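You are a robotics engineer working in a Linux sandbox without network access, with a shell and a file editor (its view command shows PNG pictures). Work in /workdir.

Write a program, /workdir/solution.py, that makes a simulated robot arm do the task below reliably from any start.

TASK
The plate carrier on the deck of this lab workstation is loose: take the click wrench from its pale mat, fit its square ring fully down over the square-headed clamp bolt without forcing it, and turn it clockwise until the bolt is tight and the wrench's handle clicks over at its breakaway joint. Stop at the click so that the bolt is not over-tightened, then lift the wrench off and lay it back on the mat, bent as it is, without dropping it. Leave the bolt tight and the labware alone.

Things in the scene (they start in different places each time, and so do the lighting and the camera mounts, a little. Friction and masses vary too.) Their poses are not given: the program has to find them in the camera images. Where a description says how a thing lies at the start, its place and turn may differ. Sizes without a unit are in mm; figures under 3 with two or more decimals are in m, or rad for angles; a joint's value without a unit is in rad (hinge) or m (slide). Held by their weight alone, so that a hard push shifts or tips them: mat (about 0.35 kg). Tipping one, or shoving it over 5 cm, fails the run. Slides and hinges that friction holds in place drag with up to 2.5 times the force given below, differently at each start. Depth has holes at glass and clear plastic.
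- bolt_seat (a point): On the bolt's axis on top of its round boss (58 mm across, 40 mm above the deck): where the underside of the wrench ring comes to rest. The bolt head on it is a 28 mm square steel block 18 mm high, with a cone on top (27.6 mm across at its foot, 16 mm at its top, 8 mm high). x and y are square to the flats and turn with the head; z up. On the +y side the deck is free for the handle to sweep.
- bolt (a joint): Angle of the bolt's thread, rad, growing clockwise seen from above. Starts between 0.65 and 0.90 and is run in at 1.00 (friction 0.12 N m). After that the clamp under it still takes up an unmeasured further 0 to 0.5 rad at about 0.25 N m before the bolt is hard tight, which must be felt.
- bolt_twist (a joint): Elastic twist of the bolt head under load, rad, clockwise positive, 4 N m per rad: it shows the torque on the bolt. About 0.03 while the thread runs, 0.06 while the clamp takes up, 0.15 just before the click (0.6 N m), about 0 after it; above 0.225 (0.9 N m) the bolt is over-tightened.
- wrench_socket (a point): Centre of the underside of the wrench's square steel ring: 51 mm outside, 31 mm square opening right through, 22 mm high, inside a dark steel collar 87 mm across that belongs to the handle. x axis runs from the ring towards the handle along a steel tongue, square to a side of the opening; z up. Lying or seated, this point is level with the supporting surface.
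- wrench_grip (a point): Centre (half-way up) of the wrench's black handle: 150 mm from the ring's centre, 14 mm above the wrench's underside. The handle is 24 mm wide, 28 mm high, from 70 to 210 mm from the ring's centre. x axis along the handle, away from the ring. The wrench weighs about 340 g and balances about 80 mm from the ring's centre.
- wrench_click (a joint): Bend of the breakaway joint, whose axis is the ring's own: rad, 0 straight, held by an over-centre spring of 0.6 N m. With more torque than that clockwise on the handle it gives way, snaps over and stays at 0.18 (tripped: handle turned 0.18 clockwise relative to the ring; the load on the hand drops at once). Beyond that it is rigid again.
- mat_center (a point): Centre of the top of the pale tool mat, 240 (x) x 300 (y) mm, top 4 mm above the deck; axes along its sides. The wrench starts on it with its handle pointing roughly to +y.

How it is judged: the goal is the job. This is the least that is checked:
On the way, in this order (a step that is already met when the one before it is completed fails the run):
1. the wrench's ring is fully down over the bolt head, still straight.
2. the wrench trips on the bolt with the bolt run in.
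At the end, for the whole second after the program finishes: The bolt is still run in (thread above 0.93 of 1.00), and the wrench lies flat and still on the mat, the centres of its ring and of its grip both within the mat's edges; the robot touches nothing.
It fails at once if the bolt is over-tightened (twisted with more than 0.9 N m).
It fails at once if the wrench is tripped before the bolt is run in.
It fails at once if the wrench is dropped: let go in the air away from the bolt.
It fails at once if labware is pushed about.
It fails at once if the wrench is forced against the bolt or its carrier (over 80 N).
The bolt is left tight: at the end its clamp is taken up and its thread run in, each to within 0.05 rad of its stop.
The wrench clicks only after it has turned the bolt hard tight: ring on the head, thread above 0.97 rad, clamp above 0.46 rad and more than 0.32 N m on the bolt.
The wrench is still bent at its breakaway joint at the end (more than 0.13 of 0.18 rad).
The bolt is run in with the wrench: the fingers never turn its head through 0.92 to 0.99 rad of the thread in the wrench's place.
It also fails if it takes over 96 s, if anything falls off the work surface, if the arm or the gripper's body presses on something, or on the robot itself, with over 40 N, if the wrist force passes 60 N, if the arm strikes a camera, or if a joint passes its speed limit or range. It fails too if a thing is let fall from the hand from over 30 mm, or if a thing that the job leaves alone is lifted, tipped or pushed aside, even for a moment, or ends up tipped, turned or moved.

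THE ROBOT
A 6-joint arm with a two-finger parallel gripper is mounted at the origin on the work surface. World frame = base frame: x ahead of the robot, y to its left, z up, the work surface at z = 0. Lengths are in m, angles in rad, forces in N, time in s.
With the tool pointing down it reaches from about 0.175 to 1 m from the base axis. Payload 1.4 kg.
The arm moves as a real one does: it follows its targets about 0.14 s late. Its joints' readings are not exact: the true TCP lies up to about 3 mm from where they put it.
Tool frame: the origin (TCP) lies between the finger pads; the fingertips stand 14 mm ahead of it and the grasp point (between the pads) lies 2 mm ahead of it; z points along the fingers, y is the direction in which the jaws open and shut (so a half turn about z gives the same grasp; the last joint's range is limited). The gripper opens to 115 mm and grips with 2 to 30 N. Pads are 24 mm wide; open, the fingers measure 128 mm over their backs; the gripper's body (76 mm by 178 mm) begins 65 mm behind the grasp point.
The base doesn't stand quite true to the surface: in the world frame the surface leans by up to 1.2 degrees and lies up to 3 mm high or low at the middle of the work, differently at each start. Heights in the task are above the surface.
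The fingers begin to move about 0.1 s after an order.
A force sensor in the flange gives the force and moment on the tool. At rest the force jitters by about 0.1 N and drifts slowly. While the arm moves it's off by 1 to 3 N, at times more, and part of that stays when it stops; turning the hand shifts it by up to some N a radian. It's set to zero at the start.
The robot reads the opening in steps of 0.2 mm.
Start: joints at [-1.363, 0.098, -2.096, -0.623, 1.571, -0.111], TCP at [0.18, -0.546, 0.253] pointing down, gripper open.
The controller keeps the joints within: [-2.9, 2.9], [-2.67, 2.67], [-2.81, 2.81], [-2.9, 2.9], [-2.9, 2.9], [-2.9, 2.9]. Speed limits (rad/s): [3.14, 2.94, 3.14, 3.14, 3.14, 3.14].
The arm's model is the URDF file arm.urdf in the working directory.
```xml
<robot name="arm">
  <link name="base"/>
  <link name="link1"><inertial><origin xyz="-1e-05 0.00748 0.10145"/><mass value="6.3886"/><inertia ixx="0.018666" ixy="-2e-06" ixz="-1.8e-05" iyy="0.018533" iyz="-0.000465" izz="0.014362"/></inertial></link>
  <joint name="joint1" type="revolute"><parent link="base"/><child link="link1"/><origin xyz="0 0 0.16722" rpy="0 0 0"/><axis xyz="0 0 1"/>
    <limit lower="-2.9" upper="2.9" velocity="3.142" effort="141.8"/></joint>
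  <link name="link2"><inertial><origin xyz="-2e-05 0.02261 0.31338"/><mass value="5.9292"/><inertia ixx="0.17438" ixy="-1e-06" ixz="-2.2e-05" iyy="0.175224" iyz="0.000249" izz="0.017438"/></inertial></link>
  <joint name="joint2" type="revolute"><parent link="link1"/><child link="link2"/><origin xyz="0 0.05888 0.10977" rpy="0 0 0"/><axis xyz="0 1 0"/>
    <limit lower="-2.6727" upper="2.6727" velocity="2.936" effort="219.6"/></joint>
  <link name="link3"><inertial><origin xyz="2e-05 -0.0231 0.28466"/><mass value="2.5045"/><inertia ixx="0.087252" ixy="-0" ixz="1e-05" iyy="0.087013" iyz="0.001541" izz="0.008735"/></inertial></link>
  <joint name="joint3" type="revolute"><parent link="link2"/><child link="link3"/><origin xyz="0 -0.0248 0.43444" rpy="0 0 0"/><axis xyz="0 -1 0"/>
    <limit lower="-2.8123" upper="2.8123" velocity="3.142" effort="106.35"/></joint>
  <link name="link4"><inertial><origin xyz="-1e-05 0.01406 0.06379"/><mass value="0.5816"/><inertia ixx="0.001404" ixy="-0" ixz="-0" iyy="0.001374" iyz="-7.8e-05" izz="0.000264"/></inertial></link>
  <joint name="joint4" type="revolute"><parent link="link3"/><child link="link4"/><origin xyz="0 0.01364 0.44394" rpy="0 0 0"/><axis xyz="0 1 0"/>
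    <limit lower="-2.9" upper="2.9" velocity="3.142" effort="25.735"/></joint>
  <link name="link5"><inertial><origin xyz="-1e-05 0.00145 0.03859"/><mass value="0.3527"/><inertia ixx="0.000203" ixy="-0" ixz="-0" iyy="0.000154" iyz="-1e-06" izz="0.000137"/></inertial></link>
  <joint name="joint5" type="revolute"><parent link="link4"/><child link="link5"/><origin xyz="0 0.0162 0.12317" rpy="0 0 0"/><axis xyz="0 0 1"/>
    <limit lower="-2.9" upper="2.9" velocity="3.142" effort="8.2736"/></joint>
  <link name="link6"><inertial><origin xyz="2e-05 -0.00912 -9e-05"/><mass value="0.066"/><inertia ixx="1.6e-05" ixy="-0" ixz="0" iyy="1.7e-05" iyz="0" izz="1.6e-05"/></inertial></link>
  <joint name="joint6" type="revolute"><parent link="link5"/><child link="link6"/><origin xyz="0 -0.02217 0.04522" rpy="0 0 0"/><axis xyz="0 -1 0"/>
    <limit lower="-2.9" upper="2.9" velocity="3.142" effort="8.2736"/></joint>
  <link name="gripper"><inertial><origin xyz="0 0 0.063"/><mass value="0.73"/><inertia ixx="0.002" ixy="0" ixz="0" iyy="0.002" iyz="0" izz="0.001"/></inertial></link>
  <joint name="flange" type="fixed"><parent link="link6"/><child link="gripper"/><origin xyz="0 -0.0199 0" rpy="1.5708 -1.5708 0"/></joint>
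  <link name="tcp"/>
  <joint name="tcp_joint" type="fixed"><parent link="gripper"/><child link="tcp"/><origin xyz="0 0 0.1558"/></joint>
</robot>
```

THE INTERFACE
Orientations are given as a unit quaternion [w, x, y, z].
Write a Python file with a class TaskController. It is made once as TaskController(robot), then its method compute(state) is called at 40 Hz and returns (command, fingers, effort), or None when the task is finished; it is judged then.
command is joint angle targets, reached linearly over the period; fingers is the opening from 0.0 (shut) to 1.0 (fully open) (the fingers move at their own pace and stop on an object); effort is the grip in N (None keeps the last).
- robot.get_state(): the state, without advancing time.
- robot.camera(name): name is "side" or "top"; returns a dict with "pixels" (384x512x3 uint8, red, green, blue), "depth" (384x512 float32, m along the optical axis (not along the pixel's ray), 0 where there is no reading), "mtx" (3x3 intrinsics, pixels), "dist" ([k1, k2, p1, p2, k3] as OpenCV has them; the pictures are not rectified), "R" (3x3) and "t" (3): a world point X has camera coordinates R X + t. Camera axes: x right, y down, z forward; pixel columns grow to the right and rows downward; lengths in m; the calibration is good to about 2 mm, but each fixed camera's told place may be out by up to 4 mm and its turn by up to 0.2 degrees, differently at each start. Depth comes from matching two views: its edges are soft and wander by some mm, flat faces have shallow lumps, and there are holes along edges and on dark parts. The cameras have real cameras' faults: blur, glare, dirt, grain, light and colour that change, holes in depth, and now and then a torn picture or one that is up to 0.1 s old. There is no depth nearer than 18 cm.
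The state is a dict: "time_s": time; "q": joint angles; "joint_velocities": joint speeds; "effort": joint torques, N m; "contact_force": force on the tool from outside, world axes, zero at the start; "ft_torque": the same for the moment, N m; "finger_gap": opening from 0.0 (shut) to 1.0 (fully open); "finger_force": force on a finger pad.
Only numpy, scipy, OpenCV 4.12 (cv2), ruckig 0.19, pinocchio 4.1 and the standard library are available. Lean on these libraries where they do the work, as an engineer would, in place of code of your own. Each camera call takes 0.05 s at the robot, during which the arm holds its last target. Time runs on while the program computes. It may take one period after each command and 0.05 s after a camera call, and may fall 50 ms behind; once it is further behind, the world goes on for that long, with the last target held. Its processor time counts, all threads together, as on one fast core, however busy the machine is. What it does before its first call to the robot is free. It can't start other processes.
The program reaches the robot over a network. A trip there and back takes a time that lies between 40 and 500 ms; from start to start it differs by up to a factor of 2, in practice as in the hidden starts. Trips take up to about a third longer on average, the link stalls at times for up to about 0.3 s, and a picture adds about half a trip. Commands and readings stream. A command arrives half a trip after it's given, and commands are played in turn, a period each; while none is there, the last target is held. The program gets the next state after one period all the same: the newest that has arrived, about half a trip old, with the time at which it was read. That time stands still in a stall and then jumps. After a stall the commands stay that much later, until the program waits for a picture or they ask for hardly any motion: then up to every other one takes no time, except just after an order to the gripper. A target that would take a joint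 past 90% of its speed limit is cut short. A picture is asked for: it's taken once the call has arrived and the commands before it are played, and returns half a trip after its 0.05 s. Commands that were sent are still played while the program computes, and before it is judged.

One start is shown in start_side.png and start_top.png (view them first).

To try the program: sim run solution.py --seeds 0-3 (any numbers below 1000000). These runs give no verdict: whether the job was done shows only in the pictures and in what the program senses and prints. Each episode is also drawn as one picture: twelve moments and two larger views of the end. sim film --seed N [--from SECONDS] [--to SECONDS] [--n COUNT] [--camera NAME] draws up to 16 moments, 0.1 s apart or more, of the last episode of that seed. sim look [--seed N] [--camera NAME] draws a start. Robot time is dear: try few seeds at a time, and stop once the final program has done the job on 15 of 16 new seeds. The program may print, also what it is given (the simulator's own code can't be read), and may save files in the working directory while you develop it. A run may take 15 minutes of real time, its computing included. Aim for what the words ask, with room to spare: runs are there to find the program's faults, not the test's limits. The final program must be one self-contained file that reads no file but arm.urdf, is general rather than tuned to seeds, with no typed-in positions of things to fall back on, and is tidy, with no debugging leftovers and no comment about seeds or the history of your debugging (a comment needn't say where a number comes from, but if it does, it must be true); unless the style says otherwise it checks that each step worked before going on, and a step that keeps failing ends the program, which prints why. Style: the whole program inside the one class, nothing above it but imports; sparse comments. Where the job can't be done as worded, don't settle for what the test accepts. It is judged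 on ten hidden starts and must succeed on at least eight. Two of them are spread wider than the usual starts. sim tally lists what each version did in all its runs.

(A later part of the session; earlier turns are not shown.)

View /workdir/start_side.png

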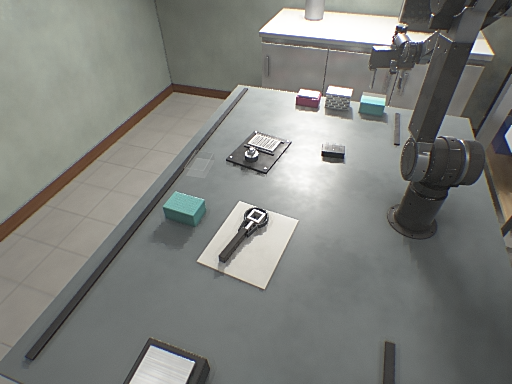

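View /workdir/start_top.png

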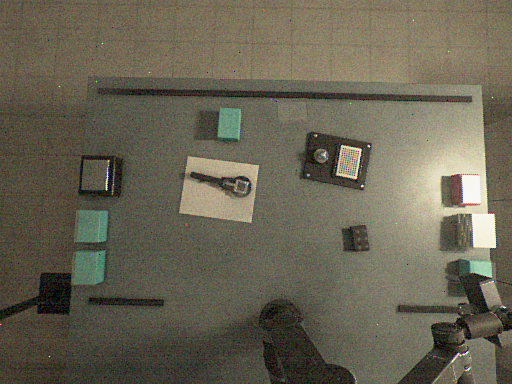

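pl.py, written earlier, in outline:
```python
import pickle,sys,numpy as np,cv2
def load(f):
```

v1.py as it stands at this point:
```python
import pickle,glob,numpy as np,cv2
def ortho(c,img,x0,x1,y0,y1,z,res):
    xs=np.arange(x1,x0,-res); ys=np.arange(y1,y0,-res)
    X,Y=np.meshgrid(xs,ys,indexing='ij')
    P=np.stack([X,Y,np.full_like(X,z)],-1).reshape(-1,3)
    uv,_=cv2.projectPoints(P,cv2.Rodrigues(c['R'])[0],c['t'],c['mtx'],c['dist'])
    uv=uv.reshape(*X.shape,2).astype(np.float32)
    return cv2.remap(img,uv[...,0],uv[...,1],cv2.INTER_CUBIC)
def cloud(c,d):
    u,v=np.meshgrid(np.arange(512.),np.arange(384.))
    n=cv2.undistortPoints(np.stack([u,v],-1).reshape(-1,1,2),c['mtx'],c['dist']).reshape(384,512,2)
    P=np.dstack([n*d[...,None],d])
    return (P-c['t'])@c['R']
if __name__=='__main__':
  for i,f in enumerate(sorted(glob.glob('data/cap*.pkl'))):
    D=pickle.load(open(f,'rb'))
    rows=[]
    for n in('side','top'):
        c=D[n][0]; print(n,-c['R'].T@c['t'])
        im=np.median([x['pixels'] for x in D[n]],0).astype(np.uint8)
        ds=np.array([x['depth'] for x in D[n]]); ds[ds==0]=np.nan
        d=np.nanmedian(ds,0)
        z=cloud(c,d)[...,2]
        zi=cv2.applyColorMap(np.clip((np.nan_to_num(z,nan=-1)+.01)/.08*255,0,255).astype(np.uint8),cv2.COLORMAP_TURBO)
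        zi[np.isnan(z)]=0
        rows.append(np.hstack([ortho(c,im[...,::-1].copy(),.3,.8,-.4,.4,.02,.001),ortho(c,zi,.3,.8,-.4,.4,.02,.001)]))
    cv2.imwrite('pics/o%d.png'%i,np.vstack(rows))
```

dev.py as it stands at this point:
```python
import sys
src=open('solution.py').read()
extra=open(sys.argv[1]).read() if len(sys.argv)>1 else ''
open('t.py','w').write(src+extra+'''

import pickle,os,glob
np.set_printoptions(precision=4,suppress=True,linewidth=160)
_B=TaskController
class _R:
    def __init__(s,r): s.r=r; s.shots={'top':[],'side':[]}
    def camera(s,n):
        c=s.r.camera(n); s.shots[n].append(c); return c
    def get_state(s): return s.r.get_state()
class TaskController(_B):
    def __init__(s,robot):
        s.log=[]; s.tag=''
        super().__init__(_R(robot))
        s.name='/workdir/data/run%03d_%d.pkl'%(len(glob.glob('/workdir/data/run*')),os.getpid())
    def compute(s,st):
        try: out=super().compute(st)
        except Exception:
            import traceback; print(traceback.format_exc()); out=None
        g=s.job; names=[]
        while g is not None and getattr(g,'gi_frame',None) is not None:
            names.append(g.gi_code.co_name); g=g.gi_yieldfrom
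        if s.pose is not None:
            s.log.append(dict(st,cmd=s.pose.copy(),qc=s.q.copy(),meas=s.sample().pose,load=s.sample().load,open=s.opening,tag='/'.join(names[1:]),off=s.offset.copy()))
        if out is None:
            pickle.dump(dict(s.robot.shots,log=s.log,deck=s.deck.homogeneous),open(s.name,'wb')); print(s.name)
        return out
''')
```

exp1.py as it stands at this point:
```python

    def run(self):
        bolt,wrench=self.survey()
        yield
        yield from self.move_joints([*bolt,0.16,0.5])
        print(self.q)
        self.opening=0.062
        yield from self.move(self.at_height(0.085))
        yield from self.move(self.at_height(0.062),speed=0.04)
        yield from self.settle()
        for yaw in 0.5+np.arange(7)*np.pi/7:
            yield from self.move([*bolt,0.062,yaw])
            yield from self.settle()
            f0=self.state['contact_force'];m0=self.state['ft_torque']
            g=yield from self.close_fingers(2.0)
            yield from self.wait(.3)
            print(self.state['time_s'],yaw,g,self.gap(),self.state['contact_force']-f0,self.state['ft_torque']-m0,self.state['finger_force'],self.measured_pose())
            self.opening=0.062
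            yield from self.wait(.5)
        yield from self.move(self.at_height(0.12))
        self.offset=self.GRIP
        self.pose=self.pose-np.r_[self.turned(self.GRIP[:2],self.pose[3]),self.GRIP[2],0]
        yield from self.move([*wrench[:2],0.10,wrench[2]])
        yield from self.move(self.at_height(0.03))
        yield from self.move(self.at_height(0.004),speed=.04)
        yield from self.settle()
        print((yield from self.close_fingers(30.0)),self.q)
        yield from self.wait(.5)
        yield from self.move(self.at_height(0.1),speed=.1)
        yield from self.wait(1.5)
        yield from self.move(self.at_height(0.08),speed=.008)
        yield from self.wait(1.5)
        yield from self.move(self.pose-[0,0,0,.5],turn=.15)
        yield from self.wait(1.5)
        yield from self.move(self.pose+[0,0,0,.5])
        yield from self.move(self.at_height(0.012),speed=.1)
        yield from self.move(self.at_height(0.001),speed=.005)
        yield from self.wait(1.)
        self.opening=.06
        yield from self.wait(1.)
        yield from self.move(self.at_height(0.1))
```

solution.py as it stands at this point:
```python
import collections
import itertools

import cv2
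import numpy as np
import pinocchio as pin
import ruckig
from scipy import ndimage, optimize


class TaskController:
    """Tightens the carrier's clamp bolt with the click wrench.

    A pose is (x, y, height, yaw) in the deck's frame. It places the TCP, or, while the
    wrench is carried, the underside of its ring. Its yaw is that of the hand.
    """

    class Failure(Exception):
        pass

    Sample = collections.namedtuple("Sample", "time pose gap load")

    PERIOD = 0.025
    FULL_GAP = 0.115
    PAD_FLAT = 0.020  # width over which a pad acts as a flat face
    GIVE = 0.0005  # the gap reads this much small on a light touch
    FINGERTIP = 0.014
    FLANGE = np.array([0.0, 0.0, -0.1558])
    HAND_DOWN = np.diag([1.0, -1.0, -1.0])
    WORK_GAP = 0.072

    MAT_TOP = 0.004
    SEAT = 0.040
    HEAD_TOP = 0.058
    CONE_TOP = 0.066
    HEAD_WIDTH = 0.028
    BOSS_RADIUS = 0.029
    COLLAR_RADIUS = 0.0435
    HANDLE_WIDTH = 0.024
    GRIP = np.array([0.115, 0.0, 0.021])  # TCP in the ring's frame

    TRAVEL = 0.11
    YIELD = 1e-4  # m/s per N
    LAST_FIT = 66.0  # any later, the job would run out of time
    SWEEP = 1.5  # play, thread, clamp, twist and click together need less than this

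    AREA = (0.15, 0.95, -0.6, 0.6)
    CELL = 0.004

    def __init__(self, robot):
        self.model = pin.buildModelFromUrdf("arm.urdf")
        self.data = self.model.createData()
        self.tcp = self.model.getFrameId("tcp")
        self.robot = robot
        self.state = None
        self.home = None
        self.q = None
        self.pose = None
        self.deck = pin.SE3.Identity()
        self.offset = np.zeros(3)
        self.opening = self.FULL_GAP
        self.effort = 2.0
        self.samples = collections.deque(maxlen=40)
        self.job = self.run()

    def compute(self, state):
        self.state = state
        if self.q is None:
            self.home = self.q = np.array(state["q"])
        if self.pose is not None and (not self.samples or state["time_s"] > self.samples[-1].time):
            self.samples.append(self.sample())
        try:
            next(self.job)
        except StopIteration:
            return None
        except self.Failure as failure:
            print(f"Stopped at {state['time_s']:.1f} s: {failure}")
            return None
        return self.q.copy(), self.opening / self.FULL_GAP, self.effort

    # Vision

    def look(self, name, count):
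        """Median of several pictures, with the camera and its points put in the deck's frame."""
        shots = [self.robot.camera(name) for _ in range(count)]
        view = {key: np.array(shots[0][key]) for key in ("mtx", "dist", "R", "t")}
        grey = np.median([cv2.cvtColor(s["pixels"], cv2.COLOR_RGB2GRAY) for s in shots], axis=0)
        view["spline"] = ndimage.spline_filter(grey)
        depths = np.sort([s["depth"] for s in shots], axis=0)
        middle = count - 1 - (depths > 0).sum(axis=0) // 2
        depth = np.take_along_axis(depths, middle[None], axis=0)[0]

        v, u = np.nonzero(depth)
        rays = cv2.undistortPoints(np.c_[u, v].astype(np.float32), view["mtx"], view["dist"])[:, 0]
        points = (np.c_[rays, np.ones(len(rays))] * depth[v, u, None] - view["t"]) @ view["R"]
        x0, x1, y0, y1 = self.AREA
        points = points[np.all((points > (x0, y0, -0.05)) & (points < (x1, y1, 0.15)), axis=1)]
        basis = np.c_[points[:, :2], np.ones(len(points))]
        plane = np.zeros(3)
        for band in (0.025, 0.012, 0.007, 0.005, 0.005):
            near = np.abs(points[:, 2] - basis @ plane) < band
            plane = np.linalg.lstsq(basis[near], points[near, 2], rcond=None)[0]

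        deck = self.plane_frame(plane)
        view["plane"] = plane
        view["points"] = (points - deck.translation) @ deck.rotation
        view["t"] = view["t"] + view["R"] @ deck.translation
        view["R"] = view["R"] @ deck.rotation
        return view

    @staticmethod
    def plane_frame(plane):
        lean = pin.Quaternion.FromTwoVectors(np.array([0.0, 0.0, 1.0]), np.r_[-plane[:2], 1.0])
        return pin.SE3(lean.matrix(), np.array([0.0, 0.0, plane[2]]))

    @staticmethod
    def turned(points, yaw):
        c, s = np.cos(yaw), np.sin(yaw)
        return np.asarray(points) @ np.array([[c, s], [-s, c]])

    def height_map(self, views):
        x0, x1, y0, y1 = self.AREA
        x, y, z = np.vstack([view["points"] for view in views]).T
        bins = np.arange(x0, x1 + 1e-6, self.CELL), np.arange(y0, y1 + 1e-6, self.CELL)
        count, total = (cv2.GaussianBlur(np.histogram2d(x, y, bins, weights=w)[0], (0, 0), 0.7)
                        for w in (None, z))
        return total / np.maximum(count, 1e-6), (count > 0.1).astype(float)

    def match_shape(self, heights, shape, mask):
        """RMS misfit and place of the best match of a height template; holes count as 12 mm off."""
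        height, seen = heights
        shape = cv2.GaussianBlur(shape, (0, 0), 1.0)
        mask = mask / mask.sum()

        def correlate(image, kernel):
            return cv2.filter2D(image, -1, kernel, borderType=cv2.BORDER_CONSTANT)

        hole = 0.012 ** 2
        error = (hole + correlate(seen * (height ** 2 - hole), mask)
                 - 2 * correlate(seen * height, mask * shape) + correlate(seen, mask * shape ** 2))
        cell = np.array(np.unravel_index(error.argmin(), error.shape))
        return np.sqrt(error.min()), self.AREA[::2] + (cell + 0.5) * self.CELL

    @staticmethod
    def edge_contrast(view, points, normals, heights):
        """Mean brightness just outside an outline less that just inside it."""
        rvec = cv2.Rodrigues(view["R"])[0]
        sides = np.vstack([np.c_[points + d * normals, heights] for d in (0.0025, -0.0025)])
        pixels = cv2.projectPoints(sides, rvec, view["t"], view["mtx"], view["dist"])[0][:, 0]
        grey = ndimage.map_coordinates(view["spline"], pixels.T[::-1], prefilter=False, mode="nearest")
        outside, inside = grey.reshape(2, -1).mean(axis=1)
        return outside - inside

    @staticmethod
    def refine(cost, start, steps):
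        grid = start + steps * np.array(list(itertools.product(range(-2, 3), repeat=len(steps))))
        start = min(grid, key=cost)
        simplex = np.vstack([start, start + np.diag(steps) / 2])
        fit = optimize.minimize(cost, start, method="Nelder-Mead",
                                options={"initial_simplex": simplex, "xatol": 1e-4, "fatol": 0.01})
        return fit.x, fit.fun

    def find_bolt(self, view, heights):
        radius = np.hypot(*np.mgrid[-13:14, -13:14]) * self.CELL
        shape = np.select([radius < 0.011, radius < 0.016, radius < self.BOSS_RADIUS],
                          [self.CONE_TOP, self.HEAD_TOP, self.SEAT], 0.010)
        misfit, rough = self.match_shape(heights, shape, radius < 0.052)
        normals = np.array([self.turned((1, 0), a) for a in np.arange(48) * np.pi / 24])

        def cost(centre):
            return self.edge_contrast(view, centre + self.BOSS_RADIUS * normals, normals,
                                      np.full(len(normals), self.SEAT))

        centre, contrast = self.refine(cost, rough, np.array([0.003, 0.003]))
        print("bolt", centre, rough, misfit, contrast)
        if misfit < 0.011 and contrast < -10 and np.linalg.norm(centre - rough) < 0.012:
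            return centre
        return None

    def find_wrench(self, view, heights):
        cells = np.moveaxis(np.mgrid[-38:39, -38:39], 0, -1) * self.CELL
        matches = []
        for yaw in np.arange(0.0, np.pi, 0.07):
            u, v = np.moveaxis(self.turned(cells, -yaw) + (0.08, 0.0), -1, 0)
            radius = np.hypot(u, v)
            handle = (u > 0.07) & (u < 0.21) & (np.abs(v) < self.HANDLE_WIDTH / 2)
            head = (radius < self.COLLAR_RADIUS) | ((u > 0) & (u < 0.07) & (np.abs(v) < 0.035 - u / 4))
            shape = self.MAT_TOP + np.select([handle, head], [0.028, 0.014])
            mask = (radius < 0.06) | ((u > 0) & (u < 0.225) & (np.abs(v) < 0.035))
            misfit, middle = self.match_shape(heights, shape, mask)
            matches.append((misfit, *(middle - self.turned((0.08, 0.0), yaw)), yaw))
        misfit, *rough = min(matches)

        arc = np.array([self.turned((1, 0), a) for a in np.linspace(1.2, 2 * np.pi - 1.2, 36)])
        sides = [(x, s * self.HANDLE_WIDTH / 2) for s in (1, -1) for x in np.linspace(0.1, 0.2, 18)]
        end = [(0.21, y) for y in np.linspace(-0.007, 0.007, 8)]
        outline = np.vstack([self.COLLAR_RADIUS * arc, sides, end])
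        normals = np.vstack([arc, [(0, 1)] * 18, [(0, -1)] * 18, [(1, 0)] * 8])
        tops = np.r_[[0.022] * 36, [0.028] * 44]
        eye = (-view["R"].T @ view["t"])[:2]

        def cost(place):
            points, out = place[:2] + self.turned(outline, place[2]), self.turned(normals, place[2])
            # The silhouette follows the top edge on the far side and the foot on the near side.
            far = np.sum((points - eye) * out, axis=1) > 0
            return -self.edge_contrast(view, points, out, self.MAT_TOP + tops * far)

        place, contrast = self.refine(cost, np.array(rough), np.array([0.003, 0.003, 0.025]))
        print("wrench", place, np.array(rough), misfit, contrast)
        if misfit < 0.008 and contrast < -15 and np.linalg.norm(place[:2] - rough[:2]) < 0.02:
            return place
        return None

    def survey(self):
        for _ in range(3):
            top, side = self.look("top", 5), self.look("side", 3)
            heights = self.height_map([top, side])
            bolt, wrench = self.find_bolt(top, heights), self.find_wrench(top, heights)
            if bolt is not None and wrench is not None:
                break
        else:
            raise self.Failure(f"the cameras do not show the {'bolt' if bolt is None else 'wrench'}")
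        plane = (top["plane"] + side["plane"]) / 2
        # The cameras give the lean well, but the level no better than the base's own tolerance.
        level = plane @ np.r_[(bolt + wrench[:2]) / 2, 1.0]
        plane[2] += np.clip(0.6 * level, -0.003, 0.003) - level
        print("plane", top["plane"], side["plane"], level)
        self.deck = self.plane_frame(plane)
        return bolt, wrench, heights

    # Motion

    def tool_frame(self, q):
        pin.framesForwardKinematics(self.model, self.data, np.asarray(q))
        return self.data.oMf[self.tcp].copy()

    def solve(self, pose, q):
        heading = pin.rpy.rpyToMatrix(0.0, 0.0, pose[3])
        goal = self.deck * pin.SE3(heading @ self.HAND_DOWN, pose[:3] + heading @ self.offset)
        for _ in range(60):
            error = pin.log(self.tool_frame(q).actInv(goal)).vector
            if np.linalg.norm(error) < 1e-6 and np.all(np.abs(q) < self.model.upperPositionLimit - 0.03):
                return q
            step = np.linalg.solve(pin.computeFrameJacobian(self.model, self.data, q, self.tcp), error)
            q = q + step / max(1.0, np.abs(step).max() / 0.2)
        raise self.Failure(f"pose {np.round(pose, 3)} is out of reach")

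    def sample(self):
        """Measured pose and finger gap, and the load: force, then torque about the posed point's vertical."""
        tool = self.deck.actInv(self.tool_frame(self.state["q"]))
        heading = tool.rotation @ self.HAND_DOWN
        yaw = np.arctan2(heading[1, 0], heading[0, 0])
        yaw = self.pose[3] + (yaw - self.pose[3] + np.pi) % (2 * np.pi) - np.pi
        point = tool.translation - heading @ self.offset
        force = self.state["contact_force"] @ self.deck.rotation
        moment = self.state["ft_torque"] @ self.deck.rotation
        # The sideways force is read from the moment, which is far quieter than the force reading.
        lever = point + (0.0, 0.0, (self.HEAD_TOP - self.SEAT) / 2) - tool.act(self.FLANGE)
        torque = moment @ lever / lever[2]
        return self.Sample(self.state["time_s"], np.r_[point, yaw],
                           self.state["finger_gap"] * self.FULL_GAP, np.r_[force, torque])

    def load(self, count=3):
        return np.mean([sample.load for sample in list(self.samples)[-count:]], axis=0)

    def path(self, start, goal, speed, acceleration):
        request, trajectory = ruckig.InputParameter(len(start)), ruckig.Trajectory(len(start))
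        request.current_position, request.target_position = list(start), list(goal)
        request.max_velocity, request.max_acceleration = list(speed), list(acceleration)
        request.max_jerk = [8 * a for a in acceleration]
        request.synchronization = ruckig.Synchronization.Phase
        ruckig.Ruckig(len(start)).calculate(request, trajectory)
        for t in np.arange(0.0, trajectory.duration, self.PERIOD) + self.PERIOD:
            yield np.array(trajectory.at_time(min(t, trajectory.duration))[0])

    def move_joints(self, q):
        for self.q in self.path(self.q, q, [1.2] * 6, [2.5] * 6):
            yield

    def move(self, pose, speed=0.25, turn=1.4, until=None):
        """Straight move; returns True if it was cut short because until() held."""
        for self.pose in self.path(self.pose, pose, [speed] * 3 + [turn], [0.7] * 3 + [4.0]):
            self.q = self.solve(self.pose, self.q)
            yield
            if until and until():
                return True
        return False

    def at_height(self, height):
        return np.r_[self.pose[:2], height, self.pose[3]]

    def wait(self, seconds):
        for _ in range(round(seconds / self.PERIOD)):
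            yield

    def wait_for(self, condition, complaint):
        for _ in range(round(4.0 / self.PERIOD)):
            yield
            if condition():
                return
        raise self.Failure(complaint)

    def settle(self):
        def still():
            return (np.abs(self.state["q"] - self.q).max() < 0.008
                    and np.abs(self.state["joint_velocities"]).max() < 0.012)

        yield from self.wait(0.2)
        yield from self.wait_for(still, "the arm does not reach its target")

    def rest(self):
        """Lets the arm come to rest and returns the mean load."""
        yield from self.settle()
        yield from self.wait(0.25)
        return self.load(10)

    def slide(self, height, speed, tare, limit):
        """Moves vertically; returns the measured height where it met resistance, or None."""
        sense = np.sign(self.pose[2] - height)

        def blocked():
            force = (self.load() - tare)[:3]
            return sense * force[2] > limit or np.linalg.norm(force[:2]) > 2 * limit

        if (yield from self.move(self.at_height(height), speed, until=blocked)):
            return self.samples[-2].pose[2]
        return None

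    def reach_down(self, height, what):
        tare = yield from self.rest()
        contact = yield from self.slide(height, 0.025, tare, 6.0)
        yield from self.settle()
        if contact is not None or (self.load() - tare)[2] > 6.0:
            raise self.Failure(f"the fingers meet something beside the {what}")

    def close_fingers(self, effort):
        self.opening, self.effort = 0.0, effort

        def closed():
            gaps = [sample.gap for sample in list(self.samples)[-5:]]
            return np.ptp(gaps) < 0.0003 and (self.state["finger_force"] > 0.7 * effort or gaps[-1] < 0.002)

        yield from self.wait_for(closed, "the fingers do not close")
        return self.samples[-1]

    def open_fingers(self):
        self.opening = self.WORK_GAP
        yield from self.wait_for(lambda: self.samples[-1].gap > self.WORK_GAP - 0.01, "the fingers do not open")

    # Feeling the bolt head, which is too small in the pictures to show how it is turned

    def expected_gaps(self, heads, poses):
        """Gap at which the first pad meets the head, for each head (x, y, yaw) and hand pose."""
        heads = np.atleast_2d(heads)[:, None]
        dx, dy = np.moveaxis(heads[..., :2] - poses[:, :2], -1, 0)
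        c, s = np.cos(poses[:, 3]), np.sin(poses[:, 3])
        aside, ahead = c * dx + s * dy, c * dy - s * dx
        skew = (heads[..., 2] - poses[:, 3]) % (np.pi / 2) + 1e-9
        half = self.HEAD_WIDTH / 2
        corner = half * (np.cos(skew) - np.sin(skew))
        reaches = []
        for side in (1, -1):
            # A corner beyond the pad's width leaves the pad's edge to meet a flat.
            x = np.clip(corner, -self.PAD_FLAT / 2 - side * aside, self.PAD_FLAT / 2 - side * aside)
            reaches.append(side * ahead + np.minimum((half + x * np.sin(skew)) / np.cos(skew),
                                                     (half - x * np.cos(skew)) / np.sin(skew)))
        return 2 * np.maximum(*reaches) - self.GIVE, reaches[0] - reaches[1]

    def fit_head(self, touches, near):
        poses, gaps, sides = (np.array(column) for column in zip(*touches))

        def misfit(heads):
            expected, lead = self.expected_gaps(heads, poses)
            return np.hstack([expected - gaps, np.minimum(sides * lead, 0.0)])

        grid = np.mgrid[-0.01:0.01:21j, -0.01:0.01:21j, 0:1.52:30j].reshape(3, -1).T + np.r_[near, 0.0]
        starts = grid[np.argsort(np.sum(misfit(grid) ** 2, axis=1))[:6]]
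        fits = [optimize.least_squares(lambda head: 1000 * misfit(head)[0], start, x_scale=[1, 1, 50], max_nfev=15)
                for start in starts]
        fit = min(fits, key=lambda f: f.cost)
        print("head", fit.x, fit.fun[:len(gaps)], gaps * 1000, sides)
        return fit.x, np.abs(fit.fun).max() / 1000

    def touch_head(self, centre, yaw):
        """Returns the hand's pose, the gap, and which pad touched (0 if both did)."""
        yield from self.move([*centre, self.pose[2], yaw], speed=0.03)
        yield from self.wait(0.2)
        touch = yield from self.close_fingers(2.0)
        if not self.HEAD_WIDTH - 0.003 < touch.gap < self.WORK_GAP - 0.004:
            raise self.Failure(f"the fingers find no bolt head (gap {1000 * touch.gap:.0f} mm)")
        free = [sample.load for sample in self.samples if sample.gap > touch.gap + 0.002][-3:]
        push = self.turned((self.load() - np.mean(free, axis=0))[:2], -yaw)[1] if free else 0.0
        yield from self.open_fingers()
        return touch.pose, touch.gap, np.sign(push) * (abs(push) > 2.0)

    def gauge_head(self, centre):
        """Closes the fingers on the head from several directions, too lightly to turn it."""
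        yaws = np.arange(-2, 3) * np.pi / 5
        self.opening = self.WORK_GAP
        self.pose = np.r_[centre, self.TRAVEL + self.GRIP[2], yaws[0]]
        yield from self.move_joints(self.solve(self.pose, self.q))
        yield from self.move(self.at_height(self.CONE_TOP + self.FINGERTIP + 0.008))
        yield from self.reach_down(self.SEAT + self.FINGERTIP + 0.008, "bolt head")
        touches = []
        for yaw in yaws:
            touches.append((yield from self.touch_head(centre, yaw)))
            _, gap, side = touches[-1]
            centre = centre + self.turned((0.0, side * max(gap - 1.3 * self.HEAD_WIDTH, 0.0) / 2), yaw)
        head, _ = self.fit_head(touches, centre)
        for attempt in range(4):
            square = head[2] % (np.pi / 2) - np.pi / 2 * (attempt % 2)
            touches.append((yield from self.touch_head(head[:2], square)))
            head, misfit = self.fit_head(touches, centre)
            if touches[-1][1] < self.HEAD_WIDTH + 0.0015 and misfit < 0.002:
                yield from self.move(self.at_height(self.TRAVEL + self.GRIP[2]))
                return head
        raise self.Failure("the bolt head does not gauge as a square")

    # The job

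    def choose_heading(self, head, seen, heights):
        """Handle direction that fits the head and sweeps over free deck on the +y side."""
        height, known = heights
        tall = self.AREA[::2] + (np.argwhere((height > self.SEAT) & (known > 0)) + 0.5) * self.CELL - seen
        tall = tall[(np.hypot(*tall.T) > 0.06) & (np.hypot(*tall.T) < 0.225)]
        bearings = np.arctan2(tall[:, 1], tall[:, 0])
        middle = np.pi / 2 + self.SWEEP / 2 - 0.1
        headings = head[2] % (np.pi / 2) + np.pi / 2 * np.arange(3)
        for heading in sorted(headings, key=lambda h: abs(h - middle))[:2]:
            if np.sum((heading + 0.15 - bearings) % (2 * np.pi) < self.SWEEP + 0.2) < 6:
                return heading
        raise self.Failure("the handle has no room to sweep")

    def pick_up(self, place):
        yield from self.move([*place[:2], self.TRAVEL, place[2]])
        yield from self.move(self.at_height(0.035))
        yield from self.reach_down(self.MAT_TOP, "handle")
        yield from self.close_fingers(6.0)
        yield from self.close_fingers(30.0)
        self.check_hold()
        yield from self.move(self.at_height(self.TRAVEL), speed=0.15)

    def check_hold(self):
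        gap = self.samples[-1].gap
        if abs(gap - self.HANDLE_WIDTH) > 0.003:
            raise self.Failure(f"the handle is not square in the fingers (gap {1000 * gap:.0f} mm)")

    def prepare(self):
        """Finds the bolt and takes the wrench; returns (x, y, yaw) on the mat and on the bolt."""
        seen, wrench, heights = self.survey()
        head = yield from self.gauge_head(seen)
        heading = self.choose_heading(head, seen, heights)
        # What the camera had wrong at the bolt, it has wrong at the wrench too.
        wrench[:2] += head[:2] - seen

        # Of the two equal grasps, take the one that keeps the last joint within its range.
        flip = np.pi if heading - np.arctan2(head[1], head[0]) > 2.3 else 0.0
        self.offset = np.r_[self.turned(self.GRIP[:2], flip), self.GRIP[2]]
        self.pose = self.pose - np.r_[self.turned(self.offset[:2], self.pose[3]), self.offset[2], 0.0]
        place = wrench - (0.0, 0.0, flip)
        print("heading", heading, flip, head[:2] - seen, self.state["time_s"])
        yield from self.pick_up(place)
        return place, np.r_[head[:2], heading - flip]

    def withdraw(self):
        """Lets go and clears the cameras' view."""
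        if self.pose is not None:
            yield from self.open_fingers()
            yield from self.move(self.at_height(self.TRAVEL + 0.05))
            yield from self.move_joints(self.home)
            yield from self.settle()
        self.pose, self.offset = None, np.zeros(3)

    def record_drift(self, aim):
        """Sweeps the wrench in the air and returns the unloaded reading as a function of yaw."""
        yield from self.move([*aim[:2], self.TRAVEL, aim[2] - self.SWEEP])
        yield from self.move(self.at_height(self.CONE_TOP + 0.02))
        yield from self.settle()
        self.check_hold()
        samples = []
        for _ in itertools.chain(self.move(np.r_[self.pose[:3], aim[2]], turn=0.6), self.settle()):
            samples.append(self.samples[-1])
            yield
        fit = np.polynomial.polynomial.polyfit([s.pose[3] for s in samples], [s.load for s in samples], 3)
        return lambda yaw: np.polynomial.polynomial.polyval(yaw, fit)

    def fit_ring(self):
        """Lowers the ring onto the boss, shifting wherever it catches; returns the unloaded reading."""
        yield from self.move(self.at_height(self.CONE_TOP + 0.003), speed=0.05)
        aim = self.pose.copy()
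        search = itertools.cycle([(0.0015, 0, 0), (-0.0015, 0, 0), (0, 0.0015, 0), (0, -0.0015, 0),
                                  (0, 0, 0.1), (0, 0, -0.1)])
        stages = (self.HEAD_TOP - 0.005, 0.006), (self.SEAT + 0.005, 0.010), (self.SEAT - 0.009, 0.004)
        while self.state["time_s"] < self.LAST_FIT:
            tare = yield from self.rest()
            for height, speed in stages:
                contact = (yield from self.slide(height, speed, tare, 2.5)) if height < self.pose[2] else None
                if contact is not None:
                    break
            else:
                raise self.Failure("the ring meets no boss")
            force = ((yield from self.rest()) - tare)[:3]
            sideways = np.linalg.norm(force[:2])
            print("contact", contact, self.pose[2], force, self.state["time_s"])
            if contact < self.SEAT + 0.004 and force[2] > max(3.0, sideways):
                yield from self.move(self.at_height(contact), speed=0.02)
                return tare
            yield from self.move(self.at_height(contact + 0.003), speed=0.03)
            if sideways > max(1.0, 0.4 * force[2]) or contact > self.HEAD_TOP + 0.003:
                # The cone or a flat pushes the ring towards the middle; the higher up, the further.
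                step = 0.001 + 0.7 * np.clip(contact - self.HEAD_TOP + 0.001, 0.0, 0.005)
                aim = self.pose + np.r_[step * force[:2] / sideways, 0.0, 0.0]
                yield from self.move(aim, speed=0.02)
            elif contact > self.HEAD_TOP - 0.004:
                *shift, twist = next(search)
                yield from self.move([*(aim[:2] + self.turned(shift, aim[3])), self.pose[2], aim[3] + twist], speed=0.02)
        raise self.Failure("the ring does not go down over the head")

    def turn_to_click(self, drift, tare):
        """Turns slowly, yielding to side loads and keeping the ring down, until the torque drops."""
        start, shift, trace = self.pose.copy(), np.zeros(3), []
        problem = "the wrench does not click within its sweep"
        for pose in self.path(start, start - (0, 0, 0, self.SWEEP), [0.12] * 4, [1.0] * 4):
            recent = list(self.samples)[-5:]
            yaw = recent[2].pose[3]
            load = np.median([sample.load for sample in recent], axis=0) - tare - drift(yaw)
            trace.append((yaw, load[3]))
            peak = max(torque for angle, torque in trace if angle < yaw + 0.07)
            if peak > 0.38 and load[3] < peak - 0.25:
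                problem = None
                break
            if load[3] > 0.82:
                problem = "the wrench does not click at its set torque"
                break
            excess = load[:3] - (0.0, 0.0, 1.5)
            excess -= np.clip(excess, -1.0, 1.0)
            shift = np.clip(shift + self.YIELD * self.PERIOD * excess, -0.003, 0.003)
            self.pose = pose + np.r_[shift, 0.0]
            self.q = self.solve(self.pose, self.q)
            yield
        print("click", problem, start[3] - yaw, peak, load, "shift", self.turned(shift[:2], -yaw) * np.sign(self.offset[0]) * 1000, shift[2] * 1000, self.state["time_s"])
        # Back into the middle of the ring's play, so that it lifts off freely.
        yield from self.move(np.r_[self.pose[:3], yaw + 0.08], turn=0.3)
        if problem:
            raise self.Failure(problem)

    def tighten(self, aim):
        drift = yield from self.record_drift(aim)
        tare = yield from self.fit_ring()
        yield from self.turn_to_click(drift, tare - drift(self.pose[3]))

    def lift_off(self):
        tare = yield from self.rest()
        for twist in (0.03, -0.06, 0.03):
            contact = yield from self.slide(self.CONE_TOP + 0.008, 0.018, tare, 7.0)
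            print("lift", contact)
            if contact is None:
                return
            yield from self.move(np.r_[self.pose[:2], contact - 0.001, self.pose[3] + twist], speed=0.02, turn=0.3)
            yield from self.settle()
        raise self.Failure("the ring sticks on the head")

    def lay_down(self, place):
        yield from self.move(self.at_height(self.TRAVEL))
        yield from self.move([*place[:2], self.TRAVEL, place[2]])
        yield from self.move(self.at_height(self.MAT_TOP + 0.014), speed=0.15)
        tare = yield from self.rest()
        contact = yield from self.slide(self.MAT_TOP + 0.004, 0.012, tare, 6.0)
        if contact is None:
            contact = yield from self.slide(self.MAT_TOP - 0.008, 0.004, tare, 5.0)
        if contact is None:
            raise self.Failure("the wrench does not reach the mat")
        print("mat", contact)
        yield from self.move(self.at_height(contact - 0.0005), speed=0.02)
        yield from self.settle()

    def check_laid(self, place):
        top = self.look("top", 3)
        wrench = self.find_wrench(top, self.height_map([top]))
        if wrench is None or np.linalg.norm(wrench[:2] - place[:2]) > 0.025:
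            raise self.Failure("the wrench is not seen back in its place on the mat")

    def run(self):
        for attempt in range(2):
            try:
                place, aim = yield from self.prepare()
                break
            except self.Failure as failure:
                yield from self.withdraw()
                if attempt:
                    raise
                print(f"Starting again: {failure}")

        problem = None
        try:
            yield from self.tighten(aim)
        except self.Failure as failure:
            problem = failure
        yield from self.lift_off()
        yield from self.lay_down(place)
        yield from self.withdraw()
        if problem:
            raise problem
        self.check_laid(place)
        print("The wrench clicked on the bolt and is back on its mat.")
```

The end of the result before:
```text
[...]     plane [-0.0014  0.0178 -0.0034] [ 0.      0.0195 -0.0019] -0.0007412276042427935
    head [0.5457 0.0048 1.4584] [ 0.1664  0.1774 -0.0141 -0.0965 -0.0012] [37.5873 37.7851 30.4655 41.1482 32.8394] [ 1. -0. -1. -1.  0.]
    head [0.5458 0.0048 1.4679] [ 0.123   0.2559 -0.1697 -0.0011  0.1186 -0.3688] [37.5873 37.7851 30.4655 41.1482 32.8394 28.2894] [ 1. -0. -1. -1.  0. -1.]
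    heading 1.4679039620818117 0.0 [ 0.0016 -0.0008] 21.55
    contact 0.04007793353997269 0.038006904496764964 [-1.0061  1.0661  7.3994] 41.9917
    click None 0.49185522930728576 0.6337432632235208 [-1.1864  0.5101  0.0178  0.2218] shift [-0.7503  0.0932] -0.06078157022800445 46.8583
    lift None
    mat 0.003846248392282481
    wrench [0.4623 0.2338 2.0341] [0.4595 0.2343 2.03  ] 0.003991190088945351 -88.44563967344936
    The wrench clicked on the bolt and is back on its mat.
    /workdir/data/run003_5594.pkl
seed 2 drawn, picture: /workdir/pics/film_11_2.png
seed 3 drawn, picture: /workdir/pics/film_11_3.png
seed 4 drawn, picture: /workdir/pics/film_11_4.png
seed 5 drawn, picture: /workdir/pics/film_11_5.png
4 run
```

```bash
cd /workdir; python pl.py data/run003_5593.pkl 21 66 pics/a.png; python - <<'E'
from pl import *
from v1 import ortho
D=pickle.load(open('data/run003_5593.pkl','rb'))
cv2.imwrite('pics/b.png',np.hstack([ortho(c,c['pixels'][...,::-1].copy(),.35,.8,0,.5,.02,.0008) for c in (D['top'][0],D['top'][-1])]))
E
```

View /workdir/pics/a.png

View /workdir/pics/b.png

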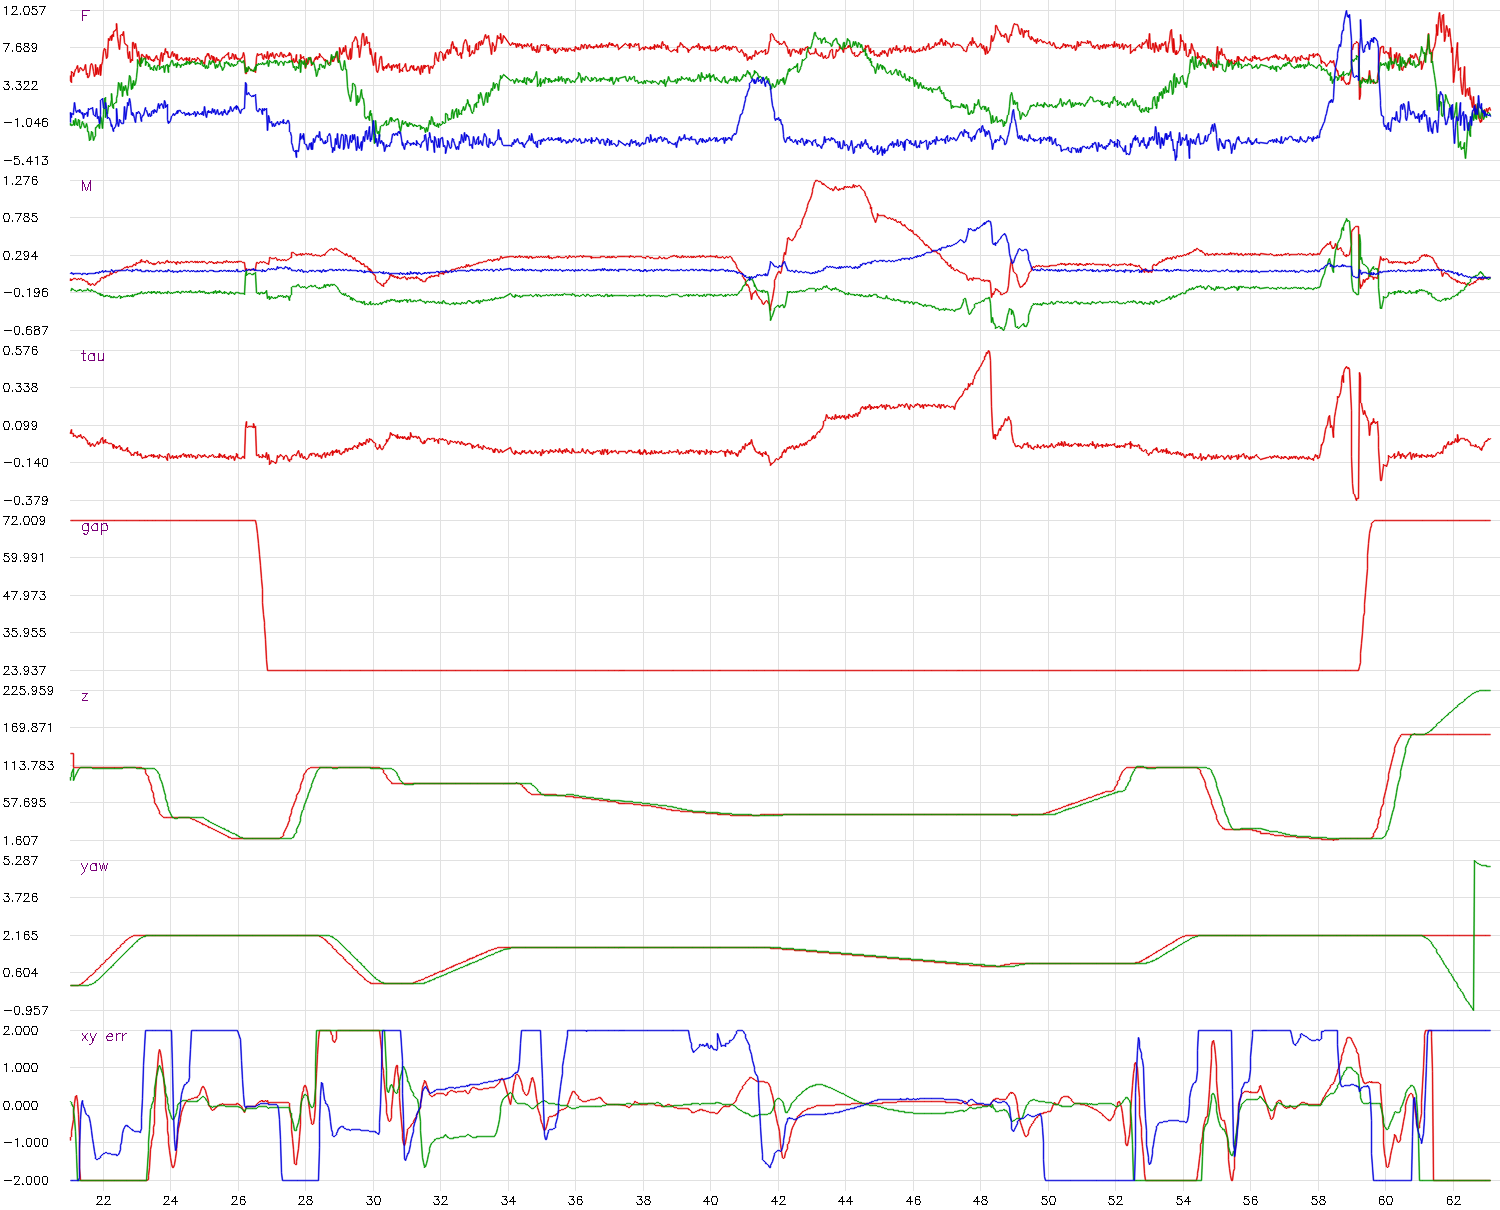

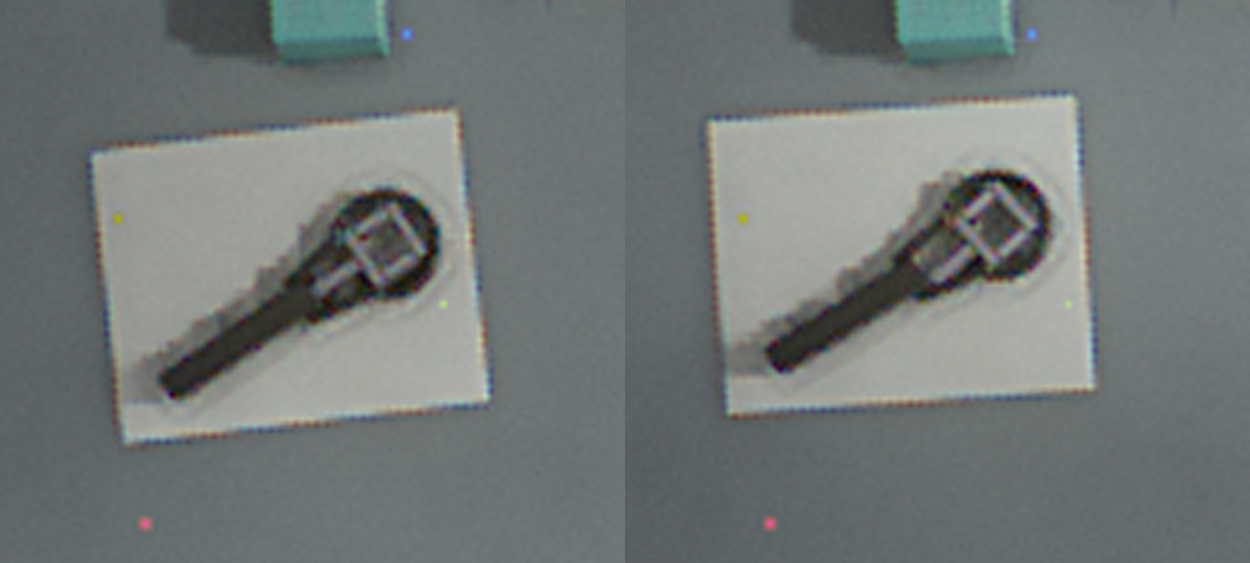

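```bash
cd /workdir; python - <<'E'
s=open('solution.py').read()
def rep(a,b):
    global s
    assert s.count(a)==1,(a,s.count(a)); s=s.replace(a,b)
rep('''        shots = [self.robot.camera(name) for _ in range(count)]
''','''        start = self.robot.get_state()["time_s"]
        shots = [self.robot.camera(name) for _ in range(count)]
        # A picture takes a little longer than a round trip of the link.
        self.lag = min((self.robot.get_state()["time_s"] - start) / count, 0.8) + 0.1
''')
rep("        self.home = None\n","        self.lag = 0.5\n        self.home = None\n")
rep('''        yield from self.wait(0.2)
        yield from self.wait_for(still''','''        yield from self.wait(self.lag)
        yield from self.wait_for(still''')
rep('''        yield from self.wait(0.25)
        return self.load(10)''','''        yield from self.wait(0.15)
        return self.load(8)''')
rep('''        # The cameras give the lean well, but the level no better than the base's own tolerance.
''','''        # The cameras give the lean well, but the level only roughly; it is found by touch later.
''')
rep('''        yaws = np.arange(-2, 3) * np.pi / 5
        self.opening = self.WORK_GAP
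        self.pose = np.r_[centre, self.TRAVEL + self.GRIP[2], yaws[0]]
        yield from self.move_joints(self.solve(self.pose, self.q))
        yield from self.move(self.at_height(self.CONE_TOP + self.FINGERTIP + 0.008))
        yield from self.reach_down(self.SEAT + self.FINGERTIP + 0.008, "bolt head")
        touches = []
        for yaw in yaws:
''','''        yield from self.reach_down(self.SEAT + self.FINGERTIP + 0.006, "bolt head")
        touches = []
        for yaw in self.pose[3] + np.arange(5) * np.pi / 5:
''')
rep('''    def gauge_head(self''','''    def touch_level(self, centre):
        """Sets the deck's level by touching the top of the bolt with the shut fingers."""
        top = self.CONE_TOP + self.FINGERTIP
        self.opening, self.effort = 0.0, 10.0
        self.pose = np.r_[centre, self.TRAVEL + self.GRIP[2], -0.4 * np.pi]
        yield from self.move_joints(self.solve(self.pose, self.q))
        yield from self.move(self.at_height(top + 0.01), speed=0.15)
        tare = yield from self.rest()
        contact = yield from self.slide(top - 0.012, 0.004, tare, 2.5)
        if contact is None:
            raise self.Failure("the fingers find no bolt")
        print("level", contact - top, self.lag)
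        self.deck.translation[2] += contact - top
        self.pose[2] -= contact - top
        yield from self.move(self.at_height(top + 0.004), speed=0.05)
        yield from self.open_fingers()

    def gauge_head(self''')
rep('''        head = yield from self.gauge_head(seen)
''','''        yield from self.touch_level(seen)
        head = yield from self.gauge_head(seen)
''')
rep("self.at_height(contact - 0.0005)","self.at_height(contact)")
rep("self.MAT_TOP - 0.008, 0.004, tare, 5.0","self.MAT_TOP - 0.008, 0.003, tare, 4.5")
rep("LAST_FIT = 66.0  # any later, the job would run out of time","LAST_FIT = 70.0  # any later, the job would run out of time\n    LAST_LOOK = 89.0")
rep("turn=0.6","turn=0.8")
rep('''        """Lets go and clears the cameras' view."""
        if self.pose is not None:
            yield from self.open_fingers()
            yield from self.move(self.at_height(self.TRAVEL + 0.05))
            yield from self.move_joints(self.home)
''','''        """Lets go and, time allowing, clears the cameras' view."""
        if self.pose is not None:
            yield from self.open_fingers()
            yield from self.move(self.at_height(self.TRAVEL + 0.05))
            if self.state["time_s"] < self.LAST_LOOK:
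                yield from self.move_joints(self.home)
''')
rep('''        self.check_laid(place)
        print("The wrench clicked on the bolt and is back on its mat.")''','''        if self.state["time_s"] < self.LAST_LOOK:
            self.check_laid(place)
        print("The wrench clicked on the bolt and was laid back on its mat.")''')
rep("yield from self.move(self.at_height(0.035))","yield from self.move(self.at_height(0.03))")
open('solution.py','w').write(s)
E
cat > inj.py <<'E'

_P=TaskController.prepare
def prepare(s):
    place,aim=yield from _P(s)
    k=int(abs(aim[0])*1e3)
    e={591:(0.0035,0,0),545:(0,-0.003,0),604:(0,0,0.16)}
    e=e[min(e,key=lambda x:abs(x-k))]
    print('INJECT',e)
    return place,aim+np.r_[s.turned(e[:2],aim[2]),e[2]]
TaskController.prepare=prepare
E
python dev.py inj.py && sim run t.py --seeds 3-5 | grep -v -e '^    bolt' -e '^    plane'
```

```text
seed 3: stopped at 96.01 s: out of time (96.01 s, 0.49 s of it while the program computed)
  peaks (forces smoothed over 0.04 s; joint_speed as a share of its limit): {'wrist_N': 21.29, 'joint_speed': 0.43}
  printed:
    wrench [0.4239 0.2163 1.8602] [0.4291 0.214  1.89  ] 0.003592321310580599 -82.53515204876166
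    level 0.0018084364946132359 0.5194666666666666
    head [ 0.6043 -0.066   0.4588] [-0.0998  0.303  -0.088  -0.282   0.2207] [31.059  38.9721 37.1917 33.0373 40.9504] [1. 1. 1. 1. 1.]
    head [ 0.6043 -0.066   0.4567] [-0.1291  0.3209 -0.0816 -0.275   0.1766 -0.0476] [31.059  38.9721 37.1917 33.0373 40.9504 28.0916] [1. 1. 1. 1. 1. 0.]
    heading 2.027460844756523 0.0 [-0.0003  0.0022] 27.625
    INJECT (0, 0, 0.16)
    contact 0.05730731163045903 0.054346396101212384 [-0.7229  0.8013  7.1561] 44.7417
    contact 0.05487276853811614 0.051422577127364276 [ 2.7736 -4.0668  1.447 ] 48.2333
    contact 0.05523469936970543 0.05267177300634785 [-0.2117  0.8795  6.4809] 51.1417
    contact 0.05380034351439267 0.050672577127364275 [-3.3618  4.0581  8.0501] 54.3333
    contact 0.05156847071923121 0.04717257712736427 [-0.2373  1.9046  7.0405] 57.6
    contact 0.04843274853135607 0.04498541666666667 [-1.9295  3.1138  6.859 ] 60.6833
    contact 0.04586698267694873 0.04400690449676496 [-1.6113  0.8706  7.1329] 63.6667
    contact 0.04508560041850681 0.042906904496764965 [-0.7548  1.1637  6.7856] 66.375
    contact 0.04404087261455188 0.04130690449676496 [-0.0278  0.5817  6.7164] 69.4667
    contact 0.042454420015181446 0.04030690449676497 [-1.3074  1.3871  7.2508] 72.7333
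    click the wrench does not click within its sweep 1.437827418130707 0.03566540062283843 [-0.9012  0.6793  0.1621  0.0317] shift [-0.1249  0.1495] -0.2658874708319271 85.7417
    lift None
    mat 0.010541375040371313
seed 4: ran (76.64 s, 1.02 s of it while the program computed)
  peaks (forces smoothed over 0.04 s; joint_speed as a share of its limit): {'wrist_N': 14.84, 'joint_speed': 0.44}
  printed:
    wrench [0.6056 0.1928 2.1593] [0.6091 0.1919 2.17  ] 0.0035437956215309398 -63.449150435009734
    level 0.007028321038075297 0.3916666666666667
    head [ 0.5916 -0.1623  0.0552] [ 0.0572  0.1242 -0.0722  0.3521  0.3521] [39.9613 40.7526 29.0807 38.1808 35.8069] [ 1.  1. -1. -1.  0.]
    head [ 0.5915 -0.1624  0.0471] [ 0.1218 -0.1162 -0.1136  0.4472  0.3199 -0.2377] [39.9613 40.7526 29.0807 38.1808 35.8069 28.0916] [ 1.  1. -1. -1.  0.  0.]
    heading 1.6179094610441465 0.0 [0.0031 0.0017] 23.9167
    INJECT (0.0035, 0, 0)
    contact 0.057441617514248026 0.05464639610121238 [-0.634  -0.5727  5.5379] 40.7083
    contact 0.05708478382064901 0.05433801361546042 [ 0.0161 -4.6159  4.5384] 43.4917
    contact 0.055397015766291524 0.05300897201941648 [-0.7019 -0.6766  5.2666] 46.4167
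    contact 0.037431200099853915 0.03580690449676496 [-0.0118  1.6344  7.8217] 52.3417
    click None 0.7270039635481942 0.6035569659538592 [3.4767 4.2745 1.0761 0.1597] shift [-0.7348 -1.0019] 0.09991058853460628 59.2583
    lift None
    mat 0.006269905400011256
    wrench [0.6077 0.194  2.1607] [0.6091 0.1919 2.17  ] 0.004494873106167275 -63.043886802204185
    The wrench clicked on the bolt and was laid back on its mat.
    /workdir/data/run007_9755.pkl
seed 5: ran (70.63 s, 0.97 s of it while the program computed)
  peaks (forces smoothed over 0.04 s; joint_speed as a share of its limit): {'wrist_N': 18.31, 'joint_speed': 0.4}
  printed:
    wrench [0.4608 0.2326 2.0321] [0.4595 0.2303 2.03  ] 0.00330816633476041 -87.51409203730475
    level 0.0021483616683208306 0.43333333333333335
    head [0.5457 0.0049 1.4559] [ 0.1449  0.1556 -0.0122 -0.0854 -0.0024] [37.5873 37.7851 30.4655 40.9504 32.8394] [ 1. -0. -1. -1.  0.]
    head [0.5457 0.0049 1.451 ] [ 0.1942  0.1006  0.0743 -0.1105 -0.0961 -0.2703] [37.5873 37.7851 30.4655 40.9504 32.8394 28.2894] [ 1. -0. -1. -1.  0. -1.]
    heading 1.4510342024495526 0.0 [ 0.0015 -0.0008] 25.5583
    INJECT (0, -0.003, 0)
    contact 0.05794024009823929 0.055396396101212386 [-2.4733  1.9191  5.7838] 42.3917
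    contact 0.038976280757106796 0.03740690449676497 [-2.7482 -1.5045  7.7729] 48.35
    click None 0.4725675818317818 0.6449927350089109 [-3.8874 -1.9885  0.3637  0.3099] shift [-1.5626  0.1173] 0.13533562919956216 53.0583
    lift None
    mat 0.005012838458777653
    wrench [0.4612 0.2325 2.0317] [0.4595 0.2303 2.03  ] 0.0040658210072970526 -86.75172675681888
    The wrench clicked on the bolt and was laid back on its mat.
    /workdir/data/run007_9753.pkl
seed 3 drawn, picture: /workdir/pics/film_14_3.png
seed 4 drawn, picture: /workdir/pics/film_14_4.png
seed 5 drawn, picture: /workdir/pics/film_14_5.png
3 run
```

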